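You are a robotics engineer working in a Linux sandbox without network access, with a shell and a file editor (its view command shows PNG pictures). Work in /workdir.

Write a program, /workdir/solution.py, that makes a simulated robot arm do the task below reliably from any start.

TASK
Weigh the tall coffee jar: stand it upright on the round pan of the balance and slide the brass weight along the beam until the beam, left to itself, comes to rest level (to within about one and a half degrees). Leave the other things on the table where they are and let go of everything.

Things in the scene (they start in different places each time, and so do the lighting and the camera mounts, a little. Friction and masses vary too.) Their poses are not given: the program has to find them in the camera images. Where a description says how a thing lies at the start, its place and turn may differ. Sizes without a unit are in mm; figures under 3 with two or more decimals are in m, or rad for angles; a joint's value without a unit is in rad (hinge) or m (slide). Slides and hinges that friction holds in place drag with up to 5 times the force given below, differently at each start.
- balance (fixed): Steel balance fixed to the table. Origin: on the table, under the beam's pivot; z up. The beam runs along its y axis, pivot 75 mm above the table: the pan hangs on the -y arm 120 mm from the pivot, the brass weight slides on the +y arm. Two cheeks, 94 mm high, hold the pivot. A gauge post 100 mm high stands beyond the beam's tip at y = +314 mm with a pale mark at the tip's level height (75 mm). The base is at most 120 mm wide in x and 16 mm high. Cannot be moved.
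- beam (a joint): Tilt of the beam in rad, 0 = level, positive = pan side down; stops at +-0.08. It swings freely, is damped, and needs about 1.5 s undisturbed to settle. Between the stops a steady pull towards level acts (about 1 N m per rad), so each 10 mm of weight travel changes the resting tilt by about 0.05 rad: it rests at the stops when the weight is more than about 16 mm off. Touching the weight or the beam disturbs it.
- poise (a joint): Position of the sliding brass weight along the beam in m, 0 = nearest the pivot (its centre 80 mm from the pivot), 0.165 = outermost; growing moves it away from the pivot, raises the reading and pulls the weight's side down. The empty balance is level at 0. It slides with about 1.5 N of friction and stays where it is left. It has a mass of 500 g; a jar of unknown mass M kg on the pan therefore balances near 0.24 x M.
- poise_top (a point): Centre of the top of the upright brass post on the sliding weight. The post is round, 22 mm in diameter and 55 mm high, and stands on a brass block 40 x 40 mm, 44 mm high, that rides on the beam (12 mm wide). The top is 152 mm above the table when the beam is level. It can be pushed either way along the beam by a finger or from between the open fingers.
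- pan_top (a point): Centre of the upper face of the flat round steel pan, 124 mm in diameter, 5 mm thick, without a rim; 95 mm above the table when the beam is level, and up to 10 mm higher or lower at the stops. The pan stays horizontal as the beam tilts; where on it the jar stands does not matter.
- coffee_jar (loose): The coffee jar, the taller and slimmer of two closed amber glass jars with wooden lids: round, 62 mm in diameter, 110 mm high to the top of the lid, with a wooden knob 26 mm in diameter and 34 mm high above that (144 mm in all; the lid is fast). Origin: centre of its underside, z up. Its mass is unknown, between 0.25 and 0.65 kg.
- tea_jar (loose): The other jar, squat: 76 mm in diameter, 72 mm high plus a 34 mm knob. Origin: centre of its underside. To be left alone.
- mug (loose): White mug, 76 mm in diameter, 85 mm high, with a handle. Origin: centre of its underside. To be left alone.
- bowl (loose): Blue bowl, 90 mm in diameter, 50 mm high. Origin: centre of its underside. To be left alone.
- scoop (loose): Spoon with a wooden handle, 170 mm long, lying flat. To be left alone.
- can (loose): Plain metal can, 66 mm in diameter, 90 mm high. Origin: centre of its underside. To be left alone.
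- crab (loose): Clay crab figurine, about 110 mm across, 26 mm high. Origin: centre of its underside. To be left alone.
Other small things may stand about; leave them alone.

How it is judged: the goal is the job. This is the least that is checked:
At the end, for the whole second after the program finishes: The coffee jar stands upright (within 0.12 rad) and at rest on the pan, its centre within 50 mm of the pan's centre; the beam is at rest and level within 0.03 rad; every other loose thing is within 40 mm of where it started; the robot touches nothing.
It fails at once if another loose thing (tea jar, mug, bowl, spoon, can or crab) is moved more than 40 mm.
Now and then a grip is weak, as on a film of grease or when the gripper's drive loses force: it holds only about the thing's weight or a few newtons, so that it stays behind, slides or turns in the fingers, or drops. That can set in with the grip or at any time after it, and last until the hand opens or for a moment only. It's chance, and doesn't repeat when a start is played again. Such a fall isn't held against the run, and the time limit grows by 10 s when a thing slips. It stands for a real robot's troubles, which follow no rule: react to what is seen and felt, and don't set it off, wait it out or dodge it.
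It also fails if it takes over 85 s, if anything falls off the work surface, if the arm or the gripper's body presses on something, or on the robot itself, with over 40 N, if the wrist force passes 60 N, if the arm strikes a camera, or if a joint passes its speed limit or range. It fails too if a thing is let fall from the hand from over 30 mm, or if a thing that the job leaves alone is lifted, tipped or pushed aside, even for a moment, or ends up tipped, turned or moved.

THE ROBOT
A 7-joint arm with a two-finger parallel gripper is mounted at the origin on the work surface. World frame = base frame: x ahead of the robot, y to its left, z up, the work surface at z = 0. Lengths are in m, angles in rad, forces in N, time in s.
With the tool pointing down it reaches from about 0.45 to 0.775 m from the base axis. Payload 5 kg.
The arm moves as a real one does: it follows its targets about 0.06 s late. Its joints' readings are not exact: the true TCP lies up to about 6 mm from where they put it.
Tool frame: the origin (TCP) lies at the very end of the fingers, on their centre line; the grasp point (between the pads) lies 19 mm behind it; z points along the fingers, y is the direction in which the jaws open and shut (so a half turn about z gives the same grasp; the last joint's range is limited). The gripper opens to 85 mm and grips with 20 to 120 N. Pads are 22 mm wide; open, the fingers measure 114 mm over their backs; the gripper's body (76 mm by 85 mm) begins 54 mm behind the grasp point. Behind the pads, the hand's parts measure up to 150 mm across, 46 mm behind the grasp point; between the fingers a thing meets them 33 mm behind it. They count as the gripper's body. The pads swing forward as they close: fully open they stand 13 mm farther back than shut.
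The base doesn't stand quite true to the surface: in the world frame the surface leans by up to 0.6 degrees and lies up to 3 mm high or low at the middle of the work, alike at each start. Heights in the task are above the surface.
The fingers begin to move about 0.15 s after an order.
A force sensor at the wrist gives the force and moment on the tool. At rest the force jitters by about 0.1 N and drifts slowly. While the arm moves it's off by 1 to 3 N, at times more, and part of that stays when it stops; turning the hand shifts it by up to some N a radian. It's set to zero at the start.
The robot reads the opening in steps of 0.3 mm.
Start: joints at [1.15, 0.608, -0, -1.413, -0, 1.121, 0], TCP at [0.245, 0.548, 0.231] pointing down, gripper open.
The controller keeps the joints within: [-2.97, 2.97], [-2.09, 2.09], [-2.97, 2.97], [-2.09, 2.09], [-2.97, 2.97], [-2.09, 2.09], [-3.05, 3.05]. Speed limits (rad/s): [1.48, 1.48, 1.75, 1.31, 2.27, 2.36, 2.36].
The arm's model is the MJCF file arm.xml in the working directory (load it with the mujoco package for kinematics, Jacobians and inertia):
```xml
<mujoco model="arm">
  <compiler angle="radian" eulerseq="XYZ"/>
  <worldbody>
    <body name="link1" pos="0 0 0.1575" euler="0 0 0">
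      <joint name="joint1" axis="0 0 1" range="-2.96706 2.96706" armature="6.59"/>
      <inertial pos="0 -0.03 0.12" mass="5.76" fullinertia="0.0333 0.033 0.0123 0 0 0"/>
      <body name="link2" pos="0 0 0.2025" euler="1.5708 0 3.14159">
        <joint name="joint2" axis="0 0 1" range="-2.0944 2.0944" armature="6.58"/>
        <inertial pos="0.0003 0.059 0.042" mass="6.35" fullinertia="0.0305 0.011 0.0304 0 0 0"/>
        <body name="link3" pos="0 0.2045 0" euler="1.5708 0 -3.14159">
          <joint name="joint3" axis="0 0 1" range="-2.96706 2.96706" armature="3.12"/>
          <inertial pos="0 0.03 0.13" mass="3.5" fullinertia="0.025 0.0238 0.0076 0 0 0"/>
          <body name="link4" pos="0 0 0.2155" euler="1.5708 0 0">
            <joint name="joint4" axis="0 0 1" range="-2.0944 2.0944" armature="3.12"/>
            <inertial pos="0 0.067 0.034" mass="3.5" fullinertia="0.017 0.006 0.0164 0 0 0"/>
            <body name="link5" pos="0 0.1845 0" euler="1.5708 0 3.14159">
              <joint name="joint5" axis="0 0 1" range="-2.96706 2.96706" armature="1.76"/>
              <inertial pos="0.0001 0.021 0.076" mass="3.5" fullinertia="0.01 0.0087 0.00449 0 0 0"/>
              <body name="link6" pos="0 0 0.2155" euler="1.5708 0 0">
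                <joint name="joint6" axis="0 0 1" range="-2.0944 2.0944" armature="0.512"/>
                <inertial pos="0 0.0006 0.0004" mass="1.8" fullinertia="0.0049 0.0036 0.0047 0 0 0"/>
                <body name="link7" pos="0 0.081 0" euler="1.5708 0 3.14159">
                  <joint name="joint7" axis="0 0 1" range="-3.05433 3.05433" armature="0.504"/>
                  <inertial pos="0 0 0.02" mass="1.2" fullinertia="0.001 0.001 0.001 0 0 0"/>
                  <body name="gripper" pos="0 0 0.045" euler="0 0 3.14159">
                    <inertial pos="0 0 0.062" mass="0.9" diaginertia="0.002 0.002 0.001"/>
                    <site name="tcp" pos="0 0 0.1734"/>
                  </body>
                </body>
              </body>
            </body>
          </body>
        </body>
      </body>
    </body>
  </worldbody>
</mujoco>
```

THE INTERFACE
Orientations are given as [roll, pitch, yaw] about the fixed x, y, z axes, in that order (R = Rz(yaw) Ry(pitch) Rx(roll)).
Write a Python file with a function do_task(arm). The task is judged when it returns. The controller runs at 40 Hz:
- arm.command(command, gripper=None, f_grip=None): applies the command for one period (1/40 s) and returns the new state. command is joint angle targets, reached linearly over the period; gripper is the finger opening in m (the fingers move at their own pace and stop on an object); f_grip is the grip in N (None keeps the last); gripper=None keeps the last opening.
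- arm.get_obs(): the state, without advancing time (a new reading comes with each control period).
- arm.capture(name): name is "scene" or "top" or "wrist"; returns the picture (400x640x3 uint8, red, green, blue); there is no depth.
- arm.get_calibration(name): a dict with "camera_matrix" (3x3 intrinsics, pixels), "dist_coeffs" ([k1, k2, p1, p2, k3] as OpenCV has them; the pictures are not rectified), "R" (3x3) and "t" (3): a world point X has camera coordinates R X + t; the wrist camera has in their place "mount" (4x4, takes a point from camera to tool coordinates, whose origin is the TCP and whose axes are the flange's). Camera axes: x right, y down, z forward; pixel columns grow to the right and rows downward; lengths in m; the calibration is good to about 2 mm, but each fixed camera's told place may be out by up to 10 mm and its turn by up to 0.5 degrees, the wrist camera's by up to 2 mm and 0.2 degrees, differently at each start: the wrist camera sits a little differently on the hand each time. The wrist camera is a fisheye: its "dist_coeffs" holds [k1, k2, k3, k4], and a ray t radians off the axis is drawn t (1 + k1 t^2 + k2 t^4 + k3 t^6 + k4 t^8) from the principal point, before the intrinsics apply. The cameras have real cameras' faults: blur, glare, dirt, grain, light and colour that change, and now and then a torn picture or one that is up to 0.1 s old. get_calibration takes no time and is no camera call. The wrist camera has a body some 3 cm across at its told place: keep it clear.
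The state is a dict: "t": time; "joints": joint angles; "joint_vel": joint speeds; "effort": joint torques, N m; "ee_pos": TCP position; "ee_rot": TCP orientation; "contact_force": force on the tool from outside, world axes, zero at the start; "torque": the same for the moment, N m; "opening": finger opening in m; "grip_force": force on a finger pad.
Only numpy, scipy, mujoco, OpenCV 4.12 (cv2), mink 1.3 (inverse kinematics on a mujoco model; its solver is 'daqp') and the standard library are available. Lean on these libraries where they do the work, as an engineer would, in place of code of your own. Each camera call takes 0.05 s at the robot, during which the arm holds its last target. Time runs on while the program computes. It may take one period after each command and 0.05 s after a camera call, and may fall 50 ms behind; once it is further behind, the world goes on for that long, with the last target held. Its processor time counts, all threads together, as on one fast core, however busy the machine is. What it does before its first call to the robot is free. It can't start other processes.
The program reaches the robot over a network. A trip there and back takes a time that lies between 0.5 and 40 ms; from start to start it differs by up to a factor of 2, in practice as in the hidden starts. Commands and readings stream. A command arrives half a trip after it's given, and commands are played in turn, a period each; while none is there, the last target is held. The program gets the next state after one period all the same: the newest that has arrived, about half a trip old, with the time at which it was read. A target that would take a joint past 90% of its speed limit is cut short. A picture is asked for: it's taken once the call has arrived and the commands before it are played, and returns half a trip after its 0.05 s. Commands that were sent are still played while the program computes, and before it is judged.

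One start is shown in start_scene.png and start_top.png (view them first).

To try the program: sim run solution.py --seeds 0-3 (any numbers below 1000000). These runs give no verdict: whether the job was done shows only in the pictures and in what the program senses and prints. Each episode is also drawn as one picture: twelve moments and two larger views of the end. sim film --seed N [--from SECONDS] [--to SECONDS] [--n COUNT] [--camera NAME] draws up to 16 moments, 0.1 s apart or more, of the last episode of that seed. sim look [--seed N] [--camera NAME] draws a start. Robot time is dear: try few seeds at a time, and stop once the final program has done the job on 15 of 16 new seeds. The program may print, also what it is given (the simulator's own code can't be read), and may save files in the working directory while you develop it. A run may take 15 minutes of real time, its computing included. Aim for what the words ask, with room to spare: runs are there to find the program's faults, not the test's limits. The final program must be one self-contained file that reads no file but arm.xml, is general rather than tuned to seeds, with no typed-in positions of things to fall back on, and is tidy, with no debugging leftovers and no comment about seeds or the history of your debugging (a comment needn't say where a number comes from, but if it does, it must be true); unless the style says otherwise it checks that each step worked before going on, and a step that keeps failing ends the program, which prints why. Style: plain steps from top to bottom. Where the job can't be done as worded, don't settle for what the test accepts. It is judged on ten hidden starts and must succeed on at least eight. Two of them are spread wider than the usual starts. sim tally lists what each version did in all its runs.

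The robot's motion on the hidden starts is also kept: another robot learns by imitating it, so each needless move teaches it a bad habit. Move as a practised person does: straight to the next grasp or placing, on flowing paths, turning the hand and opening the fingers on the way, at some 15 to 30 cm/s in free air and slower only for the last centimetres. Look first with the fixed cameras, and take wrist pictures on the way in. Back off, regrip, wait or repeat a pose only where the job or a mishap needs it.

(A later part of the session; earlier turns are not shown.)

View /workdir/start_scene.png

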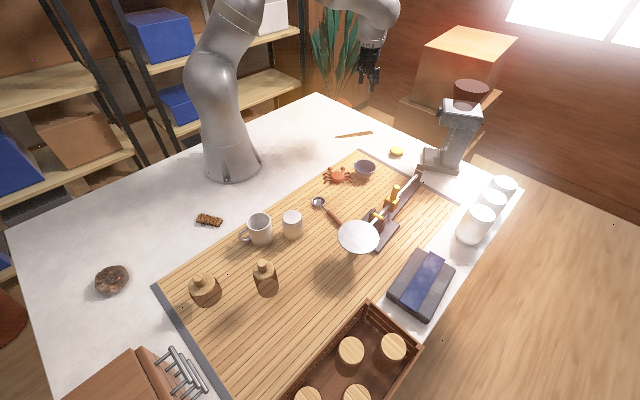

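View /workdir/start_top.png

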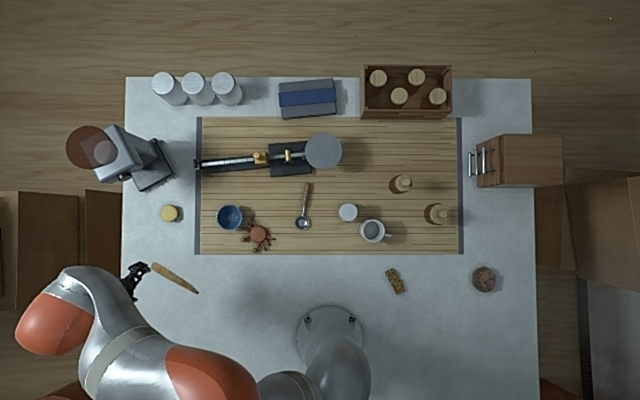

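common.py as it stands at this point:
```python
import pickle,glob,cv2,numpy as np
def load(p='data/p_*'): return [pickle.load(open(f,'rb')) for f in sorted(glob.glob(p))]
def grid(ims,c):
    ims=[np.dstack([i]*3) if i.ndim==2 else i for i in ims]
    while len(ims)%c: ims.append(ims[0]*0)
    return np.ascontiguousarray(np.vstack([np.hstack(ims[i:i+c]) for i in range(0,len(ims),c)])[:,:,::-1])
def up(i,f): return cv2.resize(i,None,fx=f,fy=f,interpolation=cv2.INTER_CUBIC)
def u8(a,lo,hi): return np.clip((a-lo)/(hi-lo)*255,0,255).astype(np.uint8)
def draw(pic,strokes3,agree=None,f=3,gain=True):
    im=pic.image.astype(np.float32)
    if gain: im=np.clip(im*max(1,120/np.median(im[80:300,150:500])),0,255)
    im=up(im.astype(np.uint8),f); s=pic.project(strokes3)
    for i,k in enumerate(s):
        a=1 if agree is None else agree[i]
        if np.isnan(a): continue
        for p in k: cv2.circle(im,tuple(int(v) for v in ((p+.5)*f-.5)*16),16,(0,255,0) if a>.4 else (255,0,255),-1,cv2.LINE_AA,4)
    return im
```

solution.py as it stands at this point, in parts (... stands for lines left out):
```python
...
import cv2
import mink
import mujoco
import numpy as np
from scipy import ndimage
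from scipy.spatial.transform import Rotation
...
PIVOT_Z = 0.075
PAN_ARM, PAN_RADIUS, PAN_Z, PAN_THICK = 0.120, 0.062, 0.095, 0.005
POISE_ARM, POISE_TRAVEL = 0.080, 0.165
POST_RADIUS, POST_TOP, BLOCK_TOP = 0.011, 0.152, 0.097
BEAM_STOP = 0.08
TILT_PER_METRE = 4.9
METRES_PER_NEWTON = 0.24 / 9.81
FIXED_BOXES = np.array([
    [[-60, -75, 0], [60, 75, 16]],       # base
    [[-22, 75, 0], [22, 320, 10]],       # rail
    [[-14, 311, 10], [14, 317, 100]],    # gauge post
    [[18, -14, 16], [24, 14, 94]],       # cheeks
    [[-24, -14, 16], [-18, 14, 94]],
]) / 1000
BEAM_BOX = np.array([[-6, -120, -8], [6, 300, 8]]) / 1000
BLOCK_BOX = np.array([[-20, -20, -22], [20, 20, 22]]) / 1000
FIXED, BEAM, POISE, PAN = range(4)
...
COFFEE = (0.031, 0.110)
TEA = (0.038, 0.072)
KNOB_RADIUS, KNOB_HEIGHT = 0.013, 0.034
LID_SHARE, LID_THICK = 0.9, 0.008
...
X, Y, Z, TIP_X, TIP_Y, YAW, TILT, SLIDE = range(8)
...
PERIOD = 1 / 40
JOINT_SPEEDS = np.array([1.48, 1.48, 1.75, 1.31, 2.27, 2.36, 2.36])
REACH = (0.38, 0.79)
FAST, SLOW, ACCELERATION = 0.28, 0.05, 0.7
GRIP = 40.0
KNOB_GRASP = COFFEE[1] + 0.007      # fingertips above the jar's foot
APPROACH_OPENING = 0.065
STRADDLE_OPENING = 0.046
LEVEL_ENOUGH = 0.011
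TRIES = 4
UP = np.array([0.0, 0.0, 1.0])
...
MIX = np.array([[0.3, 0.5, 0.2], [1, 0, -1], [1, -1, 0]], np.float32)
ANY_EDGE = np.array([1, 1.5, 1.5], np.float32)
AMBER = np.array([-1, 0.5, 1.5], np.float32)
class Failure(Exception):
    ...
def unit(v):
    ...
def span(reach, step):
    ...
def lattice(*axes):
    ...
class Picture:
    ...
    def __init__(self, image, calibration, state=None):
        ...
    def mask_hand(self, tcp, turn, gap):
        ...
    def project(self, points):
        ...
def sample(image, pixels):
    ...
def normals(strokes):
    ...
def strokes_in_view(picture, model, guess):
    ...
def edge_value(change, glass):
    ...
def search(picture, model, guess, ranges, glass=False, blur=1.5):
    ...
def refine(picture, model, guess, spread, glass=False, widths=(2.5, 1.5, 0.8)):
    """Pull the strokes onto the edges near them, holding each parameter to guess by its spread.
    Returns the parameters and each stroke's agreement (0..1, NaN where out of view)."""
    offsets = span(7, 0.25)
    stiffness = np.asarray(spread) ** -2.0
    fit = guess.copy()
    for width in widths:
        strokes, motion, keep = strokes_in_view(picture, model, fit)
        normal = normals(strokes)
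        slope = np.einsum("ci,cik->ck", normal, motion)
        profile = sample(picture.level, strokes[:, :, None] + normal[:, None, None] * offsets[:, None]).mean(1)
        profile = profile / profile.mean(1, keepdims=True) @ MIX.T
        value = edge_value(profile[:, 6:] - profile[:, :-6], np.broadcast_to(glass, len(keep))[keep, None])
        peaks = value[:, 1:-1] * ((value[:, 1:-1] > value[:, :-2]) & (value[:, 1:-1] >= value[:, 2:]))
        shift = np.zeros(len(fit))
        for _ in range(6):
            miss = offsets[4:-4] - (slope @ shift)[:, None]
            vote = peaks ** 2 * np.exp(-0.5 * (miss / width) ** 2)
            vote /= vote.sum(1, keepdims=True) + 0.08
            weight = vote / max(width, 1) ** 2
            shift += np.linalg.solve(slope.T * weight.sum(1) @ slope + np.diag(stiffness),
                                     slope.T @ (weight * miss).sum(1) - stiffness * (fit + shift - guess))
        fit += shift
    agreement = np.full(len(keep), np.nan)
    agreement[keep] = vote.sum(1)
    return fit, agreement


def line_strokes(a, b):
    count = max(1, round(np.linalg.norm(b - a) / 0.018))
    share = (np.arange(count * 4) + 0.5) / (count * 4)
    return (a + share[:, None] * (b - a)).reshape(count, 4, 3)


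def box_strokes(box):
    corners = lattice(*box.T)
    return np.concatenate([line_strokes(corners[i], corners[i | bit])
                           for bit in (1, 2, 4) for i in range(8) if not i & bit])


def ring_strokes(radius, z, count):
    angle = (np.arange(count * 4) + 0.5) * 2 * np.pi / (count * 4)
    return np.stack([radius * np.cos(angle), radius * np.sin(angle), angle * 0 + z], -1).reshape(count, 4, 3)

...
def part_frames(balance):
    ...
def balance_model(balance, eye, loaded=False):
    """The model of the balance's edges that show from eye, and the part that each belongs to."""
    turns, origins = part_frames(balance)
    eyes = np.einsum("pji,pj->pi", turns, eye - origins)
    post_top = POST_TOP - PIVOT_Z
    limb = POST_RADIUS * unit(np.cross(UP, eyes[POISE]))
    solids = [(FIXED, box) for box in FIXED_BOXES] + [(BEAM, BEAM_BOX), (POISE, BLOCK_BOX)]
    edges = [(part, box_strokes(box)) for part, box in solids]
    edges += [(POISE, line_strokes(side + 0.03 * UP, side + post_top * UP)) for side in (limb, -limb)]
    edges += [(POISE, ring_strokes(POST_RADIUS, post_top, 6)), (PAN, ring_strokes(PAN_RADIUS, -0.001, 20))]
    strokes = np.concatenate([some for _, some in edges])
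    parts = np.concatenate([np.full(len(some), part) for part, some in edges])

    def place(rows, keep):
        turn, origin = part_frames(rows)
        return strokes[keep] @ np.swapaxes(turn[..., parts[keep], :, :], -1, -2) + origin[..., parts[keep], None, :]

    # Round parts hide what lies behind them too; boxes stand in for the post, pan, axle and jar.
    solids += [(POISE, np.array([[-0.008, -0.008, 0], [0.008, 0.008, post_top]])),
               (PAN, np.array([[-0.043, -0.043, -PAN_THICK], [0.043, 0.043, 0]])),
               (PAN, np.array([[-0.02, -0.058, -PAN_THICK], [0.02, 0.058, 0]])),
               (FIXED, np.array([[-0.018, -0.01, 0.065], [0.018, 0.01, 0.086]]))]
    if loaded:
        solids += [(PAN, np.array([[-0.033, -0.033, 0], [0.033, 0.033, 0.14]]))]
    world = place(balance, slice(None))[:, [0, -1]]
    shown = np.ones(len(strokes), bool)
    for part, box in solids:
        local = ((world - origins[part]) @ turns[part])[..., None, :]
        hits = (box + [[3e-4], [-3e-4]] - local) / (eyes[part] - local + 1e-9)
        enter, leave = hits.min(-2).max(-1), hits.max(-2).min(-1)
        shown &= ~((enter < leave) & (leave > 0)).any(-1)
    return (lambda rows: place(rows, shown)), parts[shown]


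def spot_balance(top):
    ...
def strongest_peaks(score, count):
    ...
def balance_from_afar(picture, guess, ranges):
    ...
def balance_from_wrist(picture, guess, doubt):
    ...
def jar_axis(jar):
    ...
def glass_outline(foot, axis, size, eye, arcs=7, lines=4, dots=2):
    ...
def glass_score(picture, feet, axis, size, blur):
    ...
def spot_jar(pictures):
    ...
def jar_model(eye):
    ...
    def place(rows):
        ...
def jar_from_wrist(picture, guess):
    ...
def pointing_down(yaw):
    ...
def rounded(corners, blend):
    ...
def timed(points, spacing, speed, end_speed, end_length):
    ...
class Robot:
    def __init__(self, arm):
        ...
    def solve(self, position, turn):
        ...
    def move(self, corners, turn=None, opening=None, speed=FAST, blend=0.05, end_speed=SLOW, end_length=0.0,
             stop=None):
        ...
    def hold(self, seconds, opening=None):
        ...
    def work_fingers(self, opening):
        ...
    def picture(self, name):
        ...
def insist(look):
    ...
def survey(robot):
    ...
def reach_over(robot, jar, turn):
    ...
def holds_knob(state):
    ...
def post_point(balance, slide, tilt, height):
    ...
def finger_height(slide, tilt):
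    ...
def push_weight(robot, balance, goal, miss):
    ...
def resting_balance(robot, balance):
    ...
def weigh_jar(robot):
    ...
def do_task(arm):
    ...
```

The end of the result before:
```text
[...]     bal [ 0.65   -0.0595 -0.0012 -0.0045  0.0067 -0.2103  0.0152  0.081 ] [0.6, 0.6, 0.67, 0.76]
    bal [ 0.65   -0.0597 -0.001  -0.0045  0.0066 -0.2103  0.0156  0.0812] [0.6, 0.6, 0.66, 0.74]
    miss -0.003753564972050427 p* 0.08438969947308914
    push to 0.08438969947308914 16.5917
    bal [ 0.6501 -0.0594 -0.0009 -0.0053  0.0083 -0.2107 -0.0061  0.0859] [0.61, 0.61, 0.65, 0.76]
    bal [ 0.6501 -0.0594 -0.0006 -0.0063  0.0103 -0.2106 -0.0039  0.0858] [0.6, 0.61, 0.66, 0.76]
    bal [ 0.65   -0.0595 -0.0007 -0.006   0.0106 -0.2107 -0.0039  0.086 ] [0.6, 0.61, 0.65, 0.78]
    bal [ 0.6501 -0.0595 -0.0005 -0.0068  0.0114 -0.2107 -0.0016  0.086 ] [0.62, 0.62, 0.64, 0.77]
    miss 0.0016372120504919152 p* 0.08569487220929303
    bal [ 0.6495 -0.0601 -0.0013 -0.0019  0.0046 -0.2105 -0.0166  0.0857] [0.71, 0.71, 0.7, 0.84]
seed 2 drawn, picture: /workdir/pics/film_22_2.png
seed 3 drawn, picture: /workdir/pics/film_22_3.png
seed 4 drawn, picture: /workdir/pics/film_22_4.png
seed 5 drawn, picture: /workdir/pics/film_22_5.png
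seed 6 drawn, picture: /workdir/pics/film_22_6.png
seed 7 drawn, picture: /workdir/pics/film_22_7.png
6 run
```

```bash
cd /workdir; python - <<'E'
from common import *
np.set_printoptions(suppress=True,linewidth=200)
for n in('0665','2823'):
  d=load('data/r_*'+n+'*')[0]
  for i,o in enumerate(d['log']):
    if o['t']>5.3: print(round(o['t'],2),o['ee_pos'].round(4),o['contact_force'].round(2),round(o['opening'],4),round(o['grip_force'],1))
  print()
E
```

View /workdir/pics/film_22_5.png

View /workdir/pics/film_22_6.png

```text
5.33 [ 0.5631 -0.2385  0.1159] [ 0.55 -0.05  0.16] 0.0455 0.0
5.35 [ 0.5631 -0.2385  0.116 ] [ 0.48 -0.07  0.13] 0.0416 0.0
5.38 [ 0.5631 -0.2385  0.116 ] [ 0.29 -0.02  0.14] 0.0378 0.0
5.4 [ 0.5631 -0.2385  0.116 ] [ 0.34 -0.13 -0.22] 0.0344 0.0
5.42 [ 0.5631 -0.2385  0.116 ] [ 0.31 -0.17  0.18] 0.0305 0.0
5.45 [ 0.5631 -0.2385  0.116 ] [ 0.58 -0.12  0.07] 0.0267 0.0
5.47 [ 0.5631 -0.2386  0.116 ] [ 0.86 -0.25  2.08] 0.0246 39.3
5.5 [ 0.5632 -0.2386  0.1161] [ 0.19 -0.28  2.28] 0.0246 39.1
5.53 [ 0.5632 -0.2386  0.1161] [ 0.21 -0.38  2.81] 0.0246 39.1
5.55 [ 0.5632 -0.2386  0.1161] [ 0.39 -0.47  2.71] 0.0246 39.1
5.58 [ 0.5632 -0.2386  0.1161] [ 0.19 -0.43  2.97] 0.0246 39.1
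5.6 [ 0.5632 -0.2386  0.1161] [ 0.31 -0.46  2.78] 0.0246 39.1
5.62 [ 0.5632 -0.2386  0.1161] [ 0.42 -0.42  1.57] 0.0246 39.1
5.65 [ 0.5631 -0.2385  0.1161] [ 0.51 -0.25 -1.4 ] 0.0246 39.2
5.67 [ 0.5631 -0.2385  0.1162] [ 0.59 -0.48 -3.21] 0.0246 39.0
5.7 [ 0.563  -0.2385  0.1164] [ 0.74 -0.36 -3.49] 0.0246 38.7
5.72 [ 0.563  -0.2385  0.1169] [ 0.84  0.37 -3.57] 0.0246 38.1
5.75 [ 0.5629 -0.2384  0.1177] [ 0.76  0.29 -3.64] 0.0246 37.2
5.78 [ 0.5629 -0.2384  0.1188] [ 0.61  0.06 -3.54] 0.0246 35.8
5.8 [ 0.5629 -0.2384  0.1204] [ 0.38 -0.69 -3.32] 0.0246 36.1
5.83 [ 0.5629 -0.2384  0.1224] [ 0.32 -0.83 -2.77] 0.0246 36.4
5.85 [ 0.5629 -0.2384  0.1248] [ 1.19 -0.79 -2.71] 0.0246 36.4
5.88 [ 0.5629 -0.2384  0.1277] [-0.03 -0.95 -3.4 ] 0.0243 36.4
5.9 [ 0.5629 -0.2384  0.131 ] [-0.03 -0.44 -3.31] 0.0243 36.4
5.92 [ 0.5629 -0.2384  0.1348] [-0.07 -0.63 -3.85] 0.0239 36.4
5.95 [ 0.5629 -0.2384  0.139 ] [-0.51 -0.49 -3.55] 0.0232 36.3
5.97 [ 0.5629 -0.2384  0.1437] [-0.1  -0.36 -1.64] 0.0208 0.0

5.32 [ 0.5539 -0.2628  0.1198] [ 0.11 -0.33 -0.04] 0.0441 0.0
5.34 [ 0.5539 -0.2628  0.1198] [-0.14 -0.32 -0.1 ] 0.0406 0.0
5.37 [ 0.5539 -0.2628  0.1198] [-0.05 -0.36  0.17] 0.0368 0.0
5.39 [ 0.5539 -0.2628  0.1198] [-0.14 -0.33 -0.05] 0.033 0.0
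5.42 [ 0.5539 -0.2628  0.1198] [-0.25 -0.38  0.06] 0.0291 0.0
5.44 [ 0.5539 -0.2628  0.1198] [-0.86  2.21  5.64] 0.0257 7.2
5.47 [ 0.554  -0.2628  0.1199] [-0.87  0.57  6.78] 0.0246 39.4
5.49 [ 0.554  -0.2628  0.1199] [-0.87  0.34  4.55] 0.0246 39.1
5.52 [ 0.554  -0.2628  0.1199] [-0.67  0.37  4.42] 0.0246 39.1
5.54 [ 0.554  -0.2628  0.1199] [-0.72  0.35  4.31] 0.0246 39.1
5.57 [ 0.554  -0.2628  0.1199] [-0.82  0.25  4.2 ] 0.0246 39.1
5.59 [ 0.554  -0.2628  0.1199] [-0.69  0.39  4.2 ] 0.0246 39.1
5.62 [ 0.554  -0.2628  0.12  ] [-0.32  0.32  2.33] 0.0246 39.1
5.64 [ 0.554  -0.2627  0.12  ] [-0.01 -0.07 -1.52] 0.0246 39.0
5.67 [ 0.5539 -0.2627  0.1201] [ 0.21 -0.47 -2.98] 0.0246 38.8
5.69 [ 0.5539 -0.2627  0.1204] [-0.25 -0.15 -3.01] 0.0246 38.4
5.72 [ 0.5538 -0.2627  0.121 ] [-0.01 -0.17 -2.02] 0.0253 17.6
5.74 [ 0.5538 -0.2627  0.1219] [-0.3  -0.26 -2.01] 0.0253 15.0
5.77 [ 0.5538 -0.2627  0.1232] [-0.82 -0.36 -1.68] 0.0253 13.7
5.79 [ 0.5538 -0.2627  0.1249] [-0.8  -0.91 -2.25] 0.0253 12.8
5.82 [ 0.5538 -0.2627  0.127 ] [-0.73 -0.7  -2.07] 0.0253 11.7
5.84 [ 0.5537 -0.2627  0.1296] [-0.42 -0.8  -2.67] 0.0253 10.4
5.87 [ 0.5537 -0.2627  0.1326] [ 0.04 -0.03 -2.5 ] 0.0253 8.8
5.89 [ 0.5538 -0.2627  0.1361] [ 0.91 -1.06 -2.67] 0.0253 6.6
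5.92 [ 0.5538 -0.2627  0.1401] [-0.   -0.39 -1.8 ] 0.0253 4.0
5.94 [ 0.5538 -0.2627  0.1444] [-0.29  0.62 -0.86] 0.0229 0.0
5.97 [ 0.5538 -0.2627  0.1492] [ 0.21  0.47 -1.06] 0.0191 0.0
```

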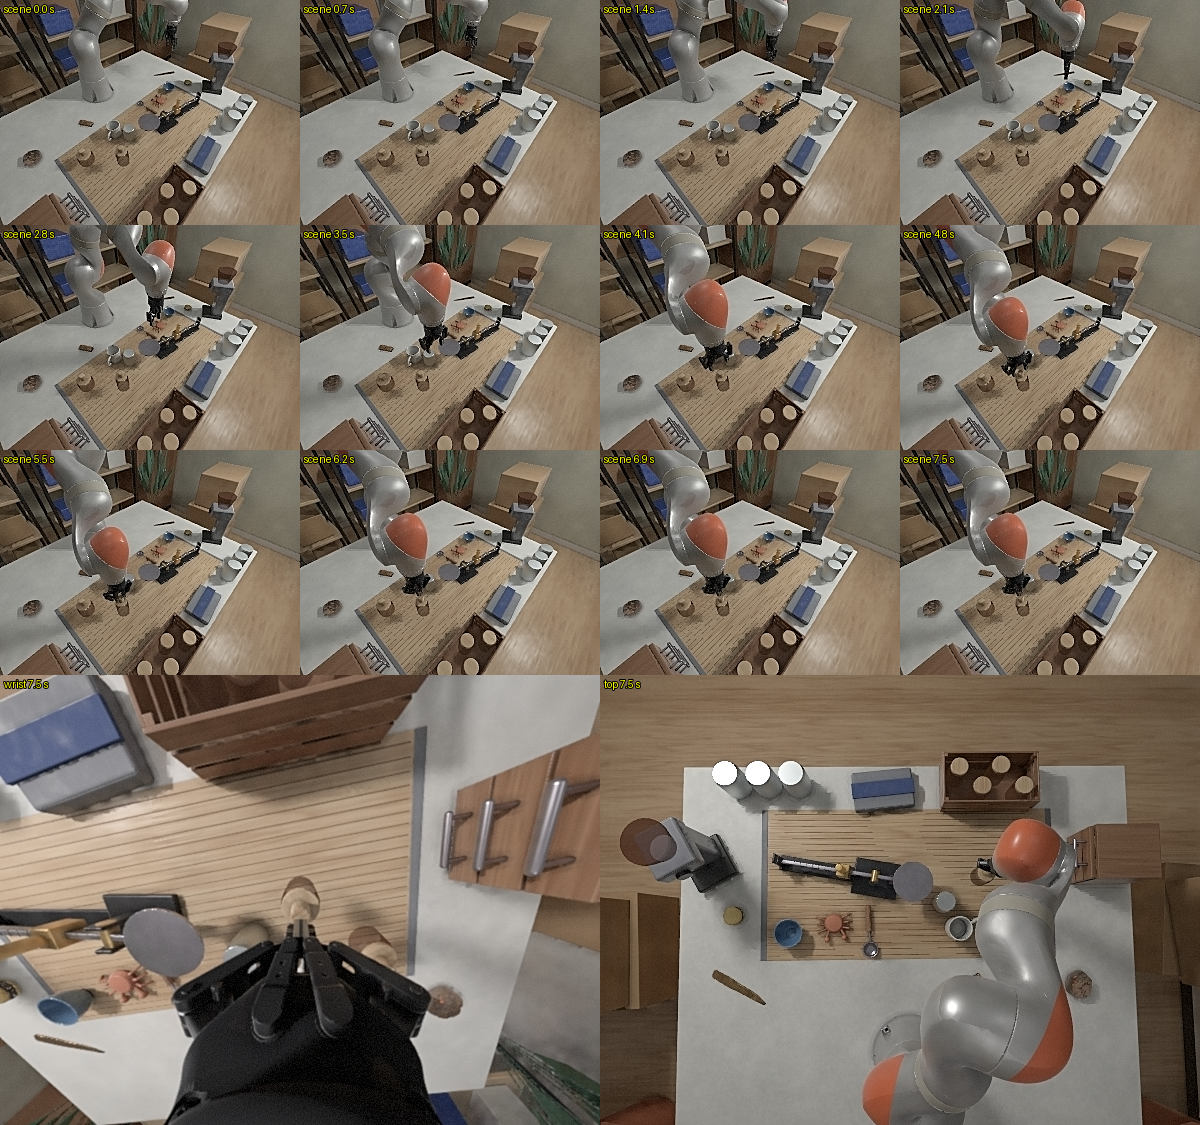

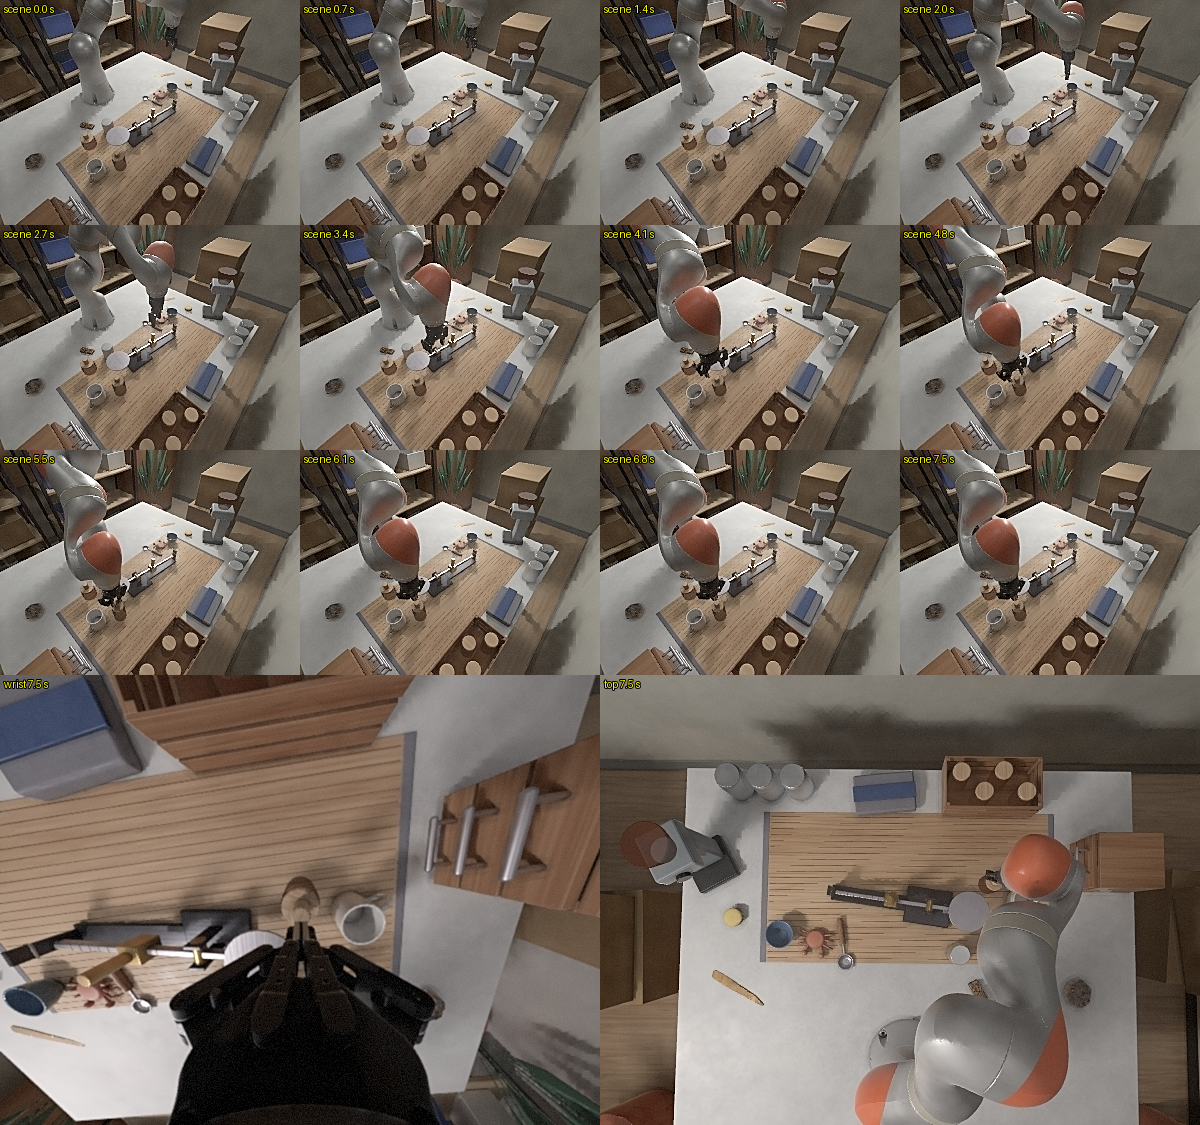

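```bash
cd /workdir; cat > t5.py <<'E'
from common import *
import solution as S, builtins, sys
from solution import *
np.set_printoptions(precision=4,suppress=True,linewidth=150)
S.print=lambda *a:None
class Fake:
    def __init__(s,d): s.d=d
    def picture(s,n):
        p=[p for p in s.d['pics'] if p[0]==n][0]; return Picture(p[1],s.d['cal'][n],p[2])
def wrists(d): return [Picture(p[1],d['cal']['wrist'],p[2]) for p in d['pics'] if p[0]=='wrist']
if __name__=='__main__':
  out=[];ims=[]
  for d in load('data/r_*'):
    W=wrists(d)
    if len(W)<5: continue
    b,j=survey(Fake(d)); sj=jar_from_wrist(W[0],j); b[:2]+=(sj-j)[:2]
    fits=[]
    for k,w in enumerate(W[1:]):
        if k>=2:
            T=part_frames(b); b[SLIDE]=(w.tcp-T[1][BEAM])@T[0][FIXED][:,1]-.08 if hasattr(w,'tcp') else ([p for p in d['pics'] if p[0]=='wrist'][k+1][2]['ee_pos']-T[1][BEAM])@T[0][FIXED][:,1]-.08
        b[3:5]=0
        b=balance_from_wrist(w,b,.006); fits.append(b.copy())
    out.append((d,sj,fits))
    w=W[-3]; b=fits[-3]; m,parts=balance_model(b,w.eye,True); _,a=refine(w,m,b,np.ones(8)*1e-6)
    ims.append(draw(w,m(b),a,4)[520:1040,480:2500])
  pickle.dump(out,open('fits.pkl','wb'))
  cv2.imwrite('pics/z.png',grid(ims[1:5],1))
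E
python t5.py
```

View /workdir/pics/z.png

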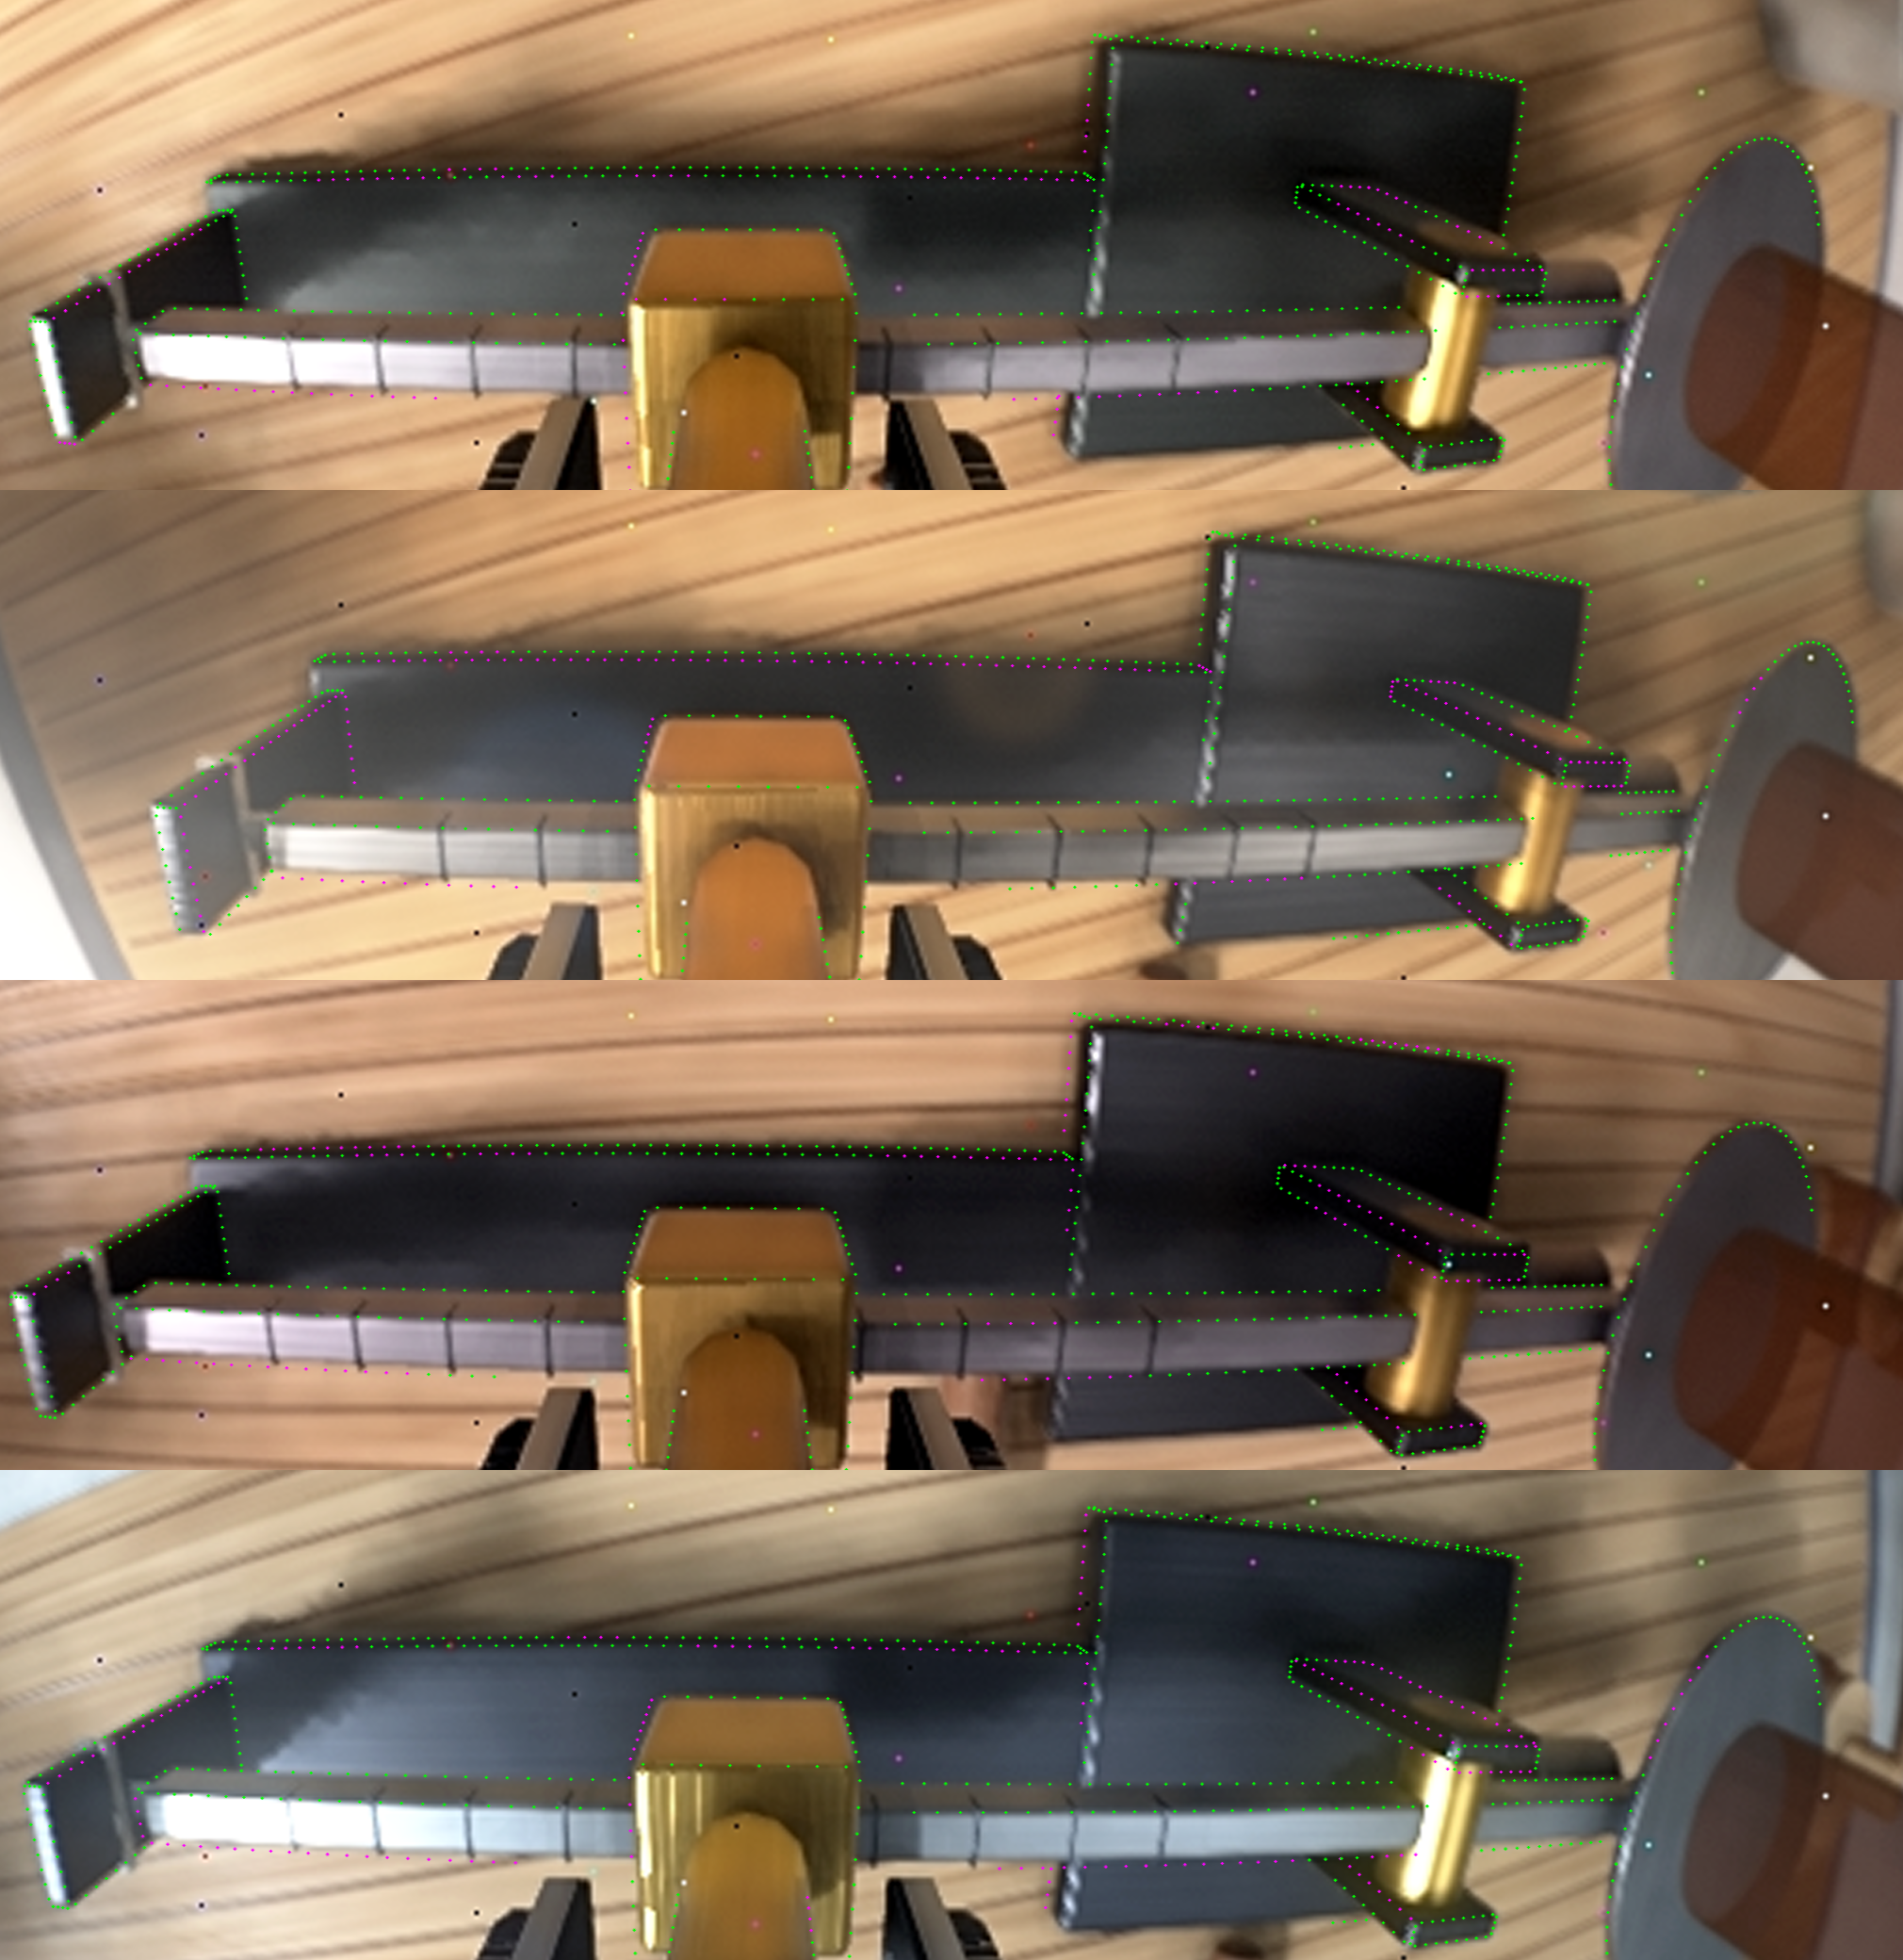

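```bash
cd /workdir; python - <<'E'
s=open('solution.py').read()
s=s.replace('''def box_strokes(box):
    corners = lattice(*box.T)
    return np.concatenate([line_strokes(corners[i], corners[i | bit])
                           for bit in (1, 2, 4) for i in range(8) if not i & bit])
''','''def box_strokes(box, eye, creases):
    """A box's outline from eye and, if wanted, the edges between two of the faces that show."""
    shows = np.array([eye < box[0], eye > box[1]], int)
    strokes = []
    for axis, b, c in ((0, 1, 2), (1, 2, 0), (2, 0, 1)):
        for i, j in ((0, 0), (0, 1), (1, 0), (1, 1)):
            if 0 < shows[i, b] + shows[j, c] <= 1 + creases:
                ends = box.copy()
                ends[:, b], ends[:, c] = box[i, b], box[j, c]
                strokes.append(line_strokes(*ends))
    return np.concatenate(strokes)
''')
s=s.replace("box_strokes(box)) for part, box in solids]","box_strokes(box, eyes[part], part != FIXED)) for part, box in solids]")
open('solution.py','w').write(s)
E
cat > ba.py <<'E'
from t5 import *
F=pickle.load(open('fits.pkl','rb'))
items=[]
for d,sj,fits in F:
    W=wrists(d)
    for k in sorted({1,2,3,6,len(W)-3,len(W)-1}):
        b=fits[k-1].copy()
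        items.append([W[k],b,k==2,k])
boxes=[S.FIXED_BOXES[i] for i in range(5)]+[S.BEAM_BOX,S.BLOCK_BOX]; bparts=[0]*5+[1,2]
D0=np.concatenate([b.ravel() for b in boxes]+[[.062,-.001,.011,0]]); D=D0.copy(); nd=len(D)
def build(w,b):
    turns,origins=part_frames(b); eyes=np.einsum("pji,pj->pi",turns,w.eye-origins)
    m,parts=balance_model(b,w.eye,True); P=m(b)
    loc=np.einsum('cdi,cij->cdj',P-origins[parts][:,None],turns[parts])
    B=np.zeros(loc.shape+(nd,))
    for c in range(len(loc)):
        p=loc[c]
        for i,(bx,pt) in enumerate(zip(boxes,bparts)):
            if pt==parts[c] and (p>bx[0]-1e-7).all() and (p<bx[1]+1e-7).all() and ((abs(p[:,None]-bx)<1e-7).any(1).sum(1)>=2).all():
                f=(p-bx[0])/(bx[1]-bx[0])
                for a in range(3): B[c,:,a,i*6+a]=1-f[:,a]; B[c,:,a,i*6+3+a]=f[:,a]
                break
        else:
            r=unit(p*[1,1,0])
            if parts[c]==PAN: B[c,:,:,42]=r; B[c,:,2,43]=1
            else: B[c,:,:,44]=r; B[c,:,2,45]=1
    def model(rows):
        t,o=part_frames(rows[...,:8]); L=loc+np.einsum('cdik,...k->...cdi',B,rows[...,8:])
        return L@np.swapaxes(t[...,parts,:,:],-1,-2)+o[...,parts,None,:]
    return model
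models=[build(w,b) for w,b,_,_ in items]
dD=np.zeros(nd); sig=np.full(nd,.0012); sig[[2,8]]=.003; sig[11]=.003
offsets=span(7,.25)
for it,width in enumerate([1.5]*4+[1.0]*5+[.8]*8):
    H=np.diag(sig**-2.)*8; g=-dD*sig**-2.*8; keepers=[]; ag=[]
    for (w,b,stop,k),m in zip(items,models):
        x=np.r_[b,dD]; strokes,motion,keep=strokes_in_view(w,m,x); normal=normals(strokes)
        slope=np.einsum("ci,cik->ck",normal,motion)
        profile=sample(w.level,strokes[:,:,None]+normal[:,None,None]*offsets[:,None]).mean(1)
        profile=profile/profile.mean(1,keepdims=True)@MIX.T
        value=edge_value(profile[:,6:]-profile[:,:-6],False)
        peaks=value[:,1:-1]*((value[:,1:-1]>value[:,:-2])&(value[:,1:-1]>=value[:,2:]))
        miss=offsets[4:-4]; vote=peaks**2*np.exp(-.5*(miss/width)**2); vote/=vote.sum(1,keepdims=True)+.08
        A=slope.T*vote.sum(1)@slope; r=slope.T@(vote*miss).sum(1); ag.append(vote.sum(1).mean())
        pr=np.array([0,0,0,.01**-2,.01**-2,0,1e8*stop,0])+1; tg=b.copy(); tg[3:5]=0; tg[6]=.08 if stop else b[6]
        Ap=A[:8,:8]+np.diag(pr); rp=r[:8]+pr*(tg-b); C=A[:8,8:]; Ai=np.linalg.inv(Ap)
        H+=A[8:,8:]-C.T@Ai@C; g+=r[8:]-C.T@Ai@rp; keepers.append((Ai,rp,C))
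    s=np.linalg.solve(H,g); dD+=s
    for itx,(Ai,rp,C) in zip(items,keepers): itx[1]=itx[1]+Ai@(rp-C@s)
    print(np.mean(ag).round(3),end=' ')
print(); R=(D0+dD)*1000; print(R[:42].reshape(7,6).round(1)); print(R[42:].round(1))
for w,b,stop,k in items: print(k,b)
E
python t5.py; python ba.py
```

```text
0.804 0.822 0.823 0.824 0.795 0.795 0.795 0.796 0.795 0.775 0.776 0.775 0.775 0.775 0.775 0.775 0.775 
[[ -59.5  -74.1    1.4   58.9   73.7   15.1]
 [ -22.3   74.4    0.1   22.1  320.3   12.3]
 [ -13.8  311.4   10.7   13.5  317.3   99.7]
 [  19.   -14.2   15.9   25.1   14.4   93.6]
 [ -25.2  -14.2   16.   -18.    14.    94. ]
 [  -5.  -120.    -8.3    5.   300.     8.2]
 [ -19.5  -19.4  -22.6   18.8   19.3   23. ]]
[62.  -0.8 10.8 -0.1]
1 [ 0.5516 -0.0346 -0.0027  0.0033  0.0075 -0.2961 -0.0878  0.0337]
2 [ 0.5522 -0.0378 -0.004  -0.0005  0.0104 -0.2977  0.08    0.0336]
3 [ 0.5532 -0.0383 -0.0013 -0.0003  0.0052 -0.2974  0.002   0.1098]
6 [ 0.5533 -0.0383 -0.0013 -0.0007  0.0041 -0.2977  0.0034  0.1098]
8 [ 0.5532 -0.0383 -0.0014  0.0006  0.0043 -0.2977  0.0022  0.1099]
10 [ 0.5523 -0.039  -0.0015 -0.0038  0.0031 -0.2981  0.0041  0.1095]
1 [ 0.6005 -0.0226 -0.0065  0.0037  0.0066 -0.269  -0.0848  0.0278]
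2 [ 0.6019 -0.0258 -0.0039 -0.0022  0.0061 -0.2705  0.08    0.0272]
3 [ 0.6027 -0.0263 -0.0035 -0.0037  0.0029 -0.2687 -0.0233  0.0919]
6 [ 0.6027 -0.0262 -0.0034 -0.0046  0.0039 -0.2684 -0.0222  0.0917]
10 [ 0.6026 -0.0261 -0.0035 -0.0033  0.0034 -0.2695 -0.0006  0.0881]
12 [ 0.6018 -0.0268 -0.0037 -0.0023  0.0035 -0.2708  0.0001  0.0881]
1 [ 0.4572  0.0417 -0.0048  0.0017  0.0053 -0.2643 -0.0922  0.04  ]
2 [ 0.4586  0.0376 -0.0031 -0.0061 -0.002  -0.269   0.08    0.0392]
3 [ 0.4588  0.0374 -0.001  -0.0064 -0.0021 -0.2688  0.0115  0.1186]
6 [ 0.4588  0.0375 -0.0009 -0.0065 -0.0023 -0.2688  0.0139  0.1185]
10 [ 0.4589  0.0375 -0.0008 -0.0063 -0.0013 -0.2684  0.0045  0.1204]
12 [ 0.4585  0.0369 -0.0008 -0.008  -0.003  -0.2687  0.0045  0.1199]
1 [ 0.6353 -0.0284 -0.0033  0.0072  0.0089 -0.059  -0.0919  0.0435]
2 [ 0.6369 -0.0318 -0.0019 -0.0014  0.0011 -0.0618  0.08    0.0422]
3 [ 0.6375 -0.032  -0.0016 -0.0008 -0.     -0.0609  0.0252  0.0784]
6 [ 0.6375 -0.0321 -0.0016 -0.0008  0.     -0.0607  0.0253  0.0785]
22 [ 0.6376 -0.0319 -0.0018 -0.0006 -0.0008 -0.0608 -0.0021  0.0836]
24 [ 0.6366 -0.0324 -0.0018 -0.002   0.0017 -0.0617 -0.0006  0.0835]
1 [ 0.6485 -0.0564 -0.0042  0.0023  0.0057 -0.2086 -0.0857  0.033 ]
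2 [ 0.6496 -0.0594 -0.0019 -0.0037  0.0097 -0.2092  0.08    0.032 ]
3 [ 0.6503 -0.0597 -0.0016 -0.0035  0.0052 -0.2095  0.0189  0.0791]
6 [ 0.6504 -0.0597 -0.0016 -0.0032  0.0054 -0.2097  0.0192  0.0791]
14 [ 0.6505 -0.0598 -0.0015 -0.0034  0.0053 -0.2098 -0.0144  0.0856]
16 [ 0.6497 -0.0604 -0.0016 -0.0025  0.0033 -0.2105 -0.0173  0.0855]
```

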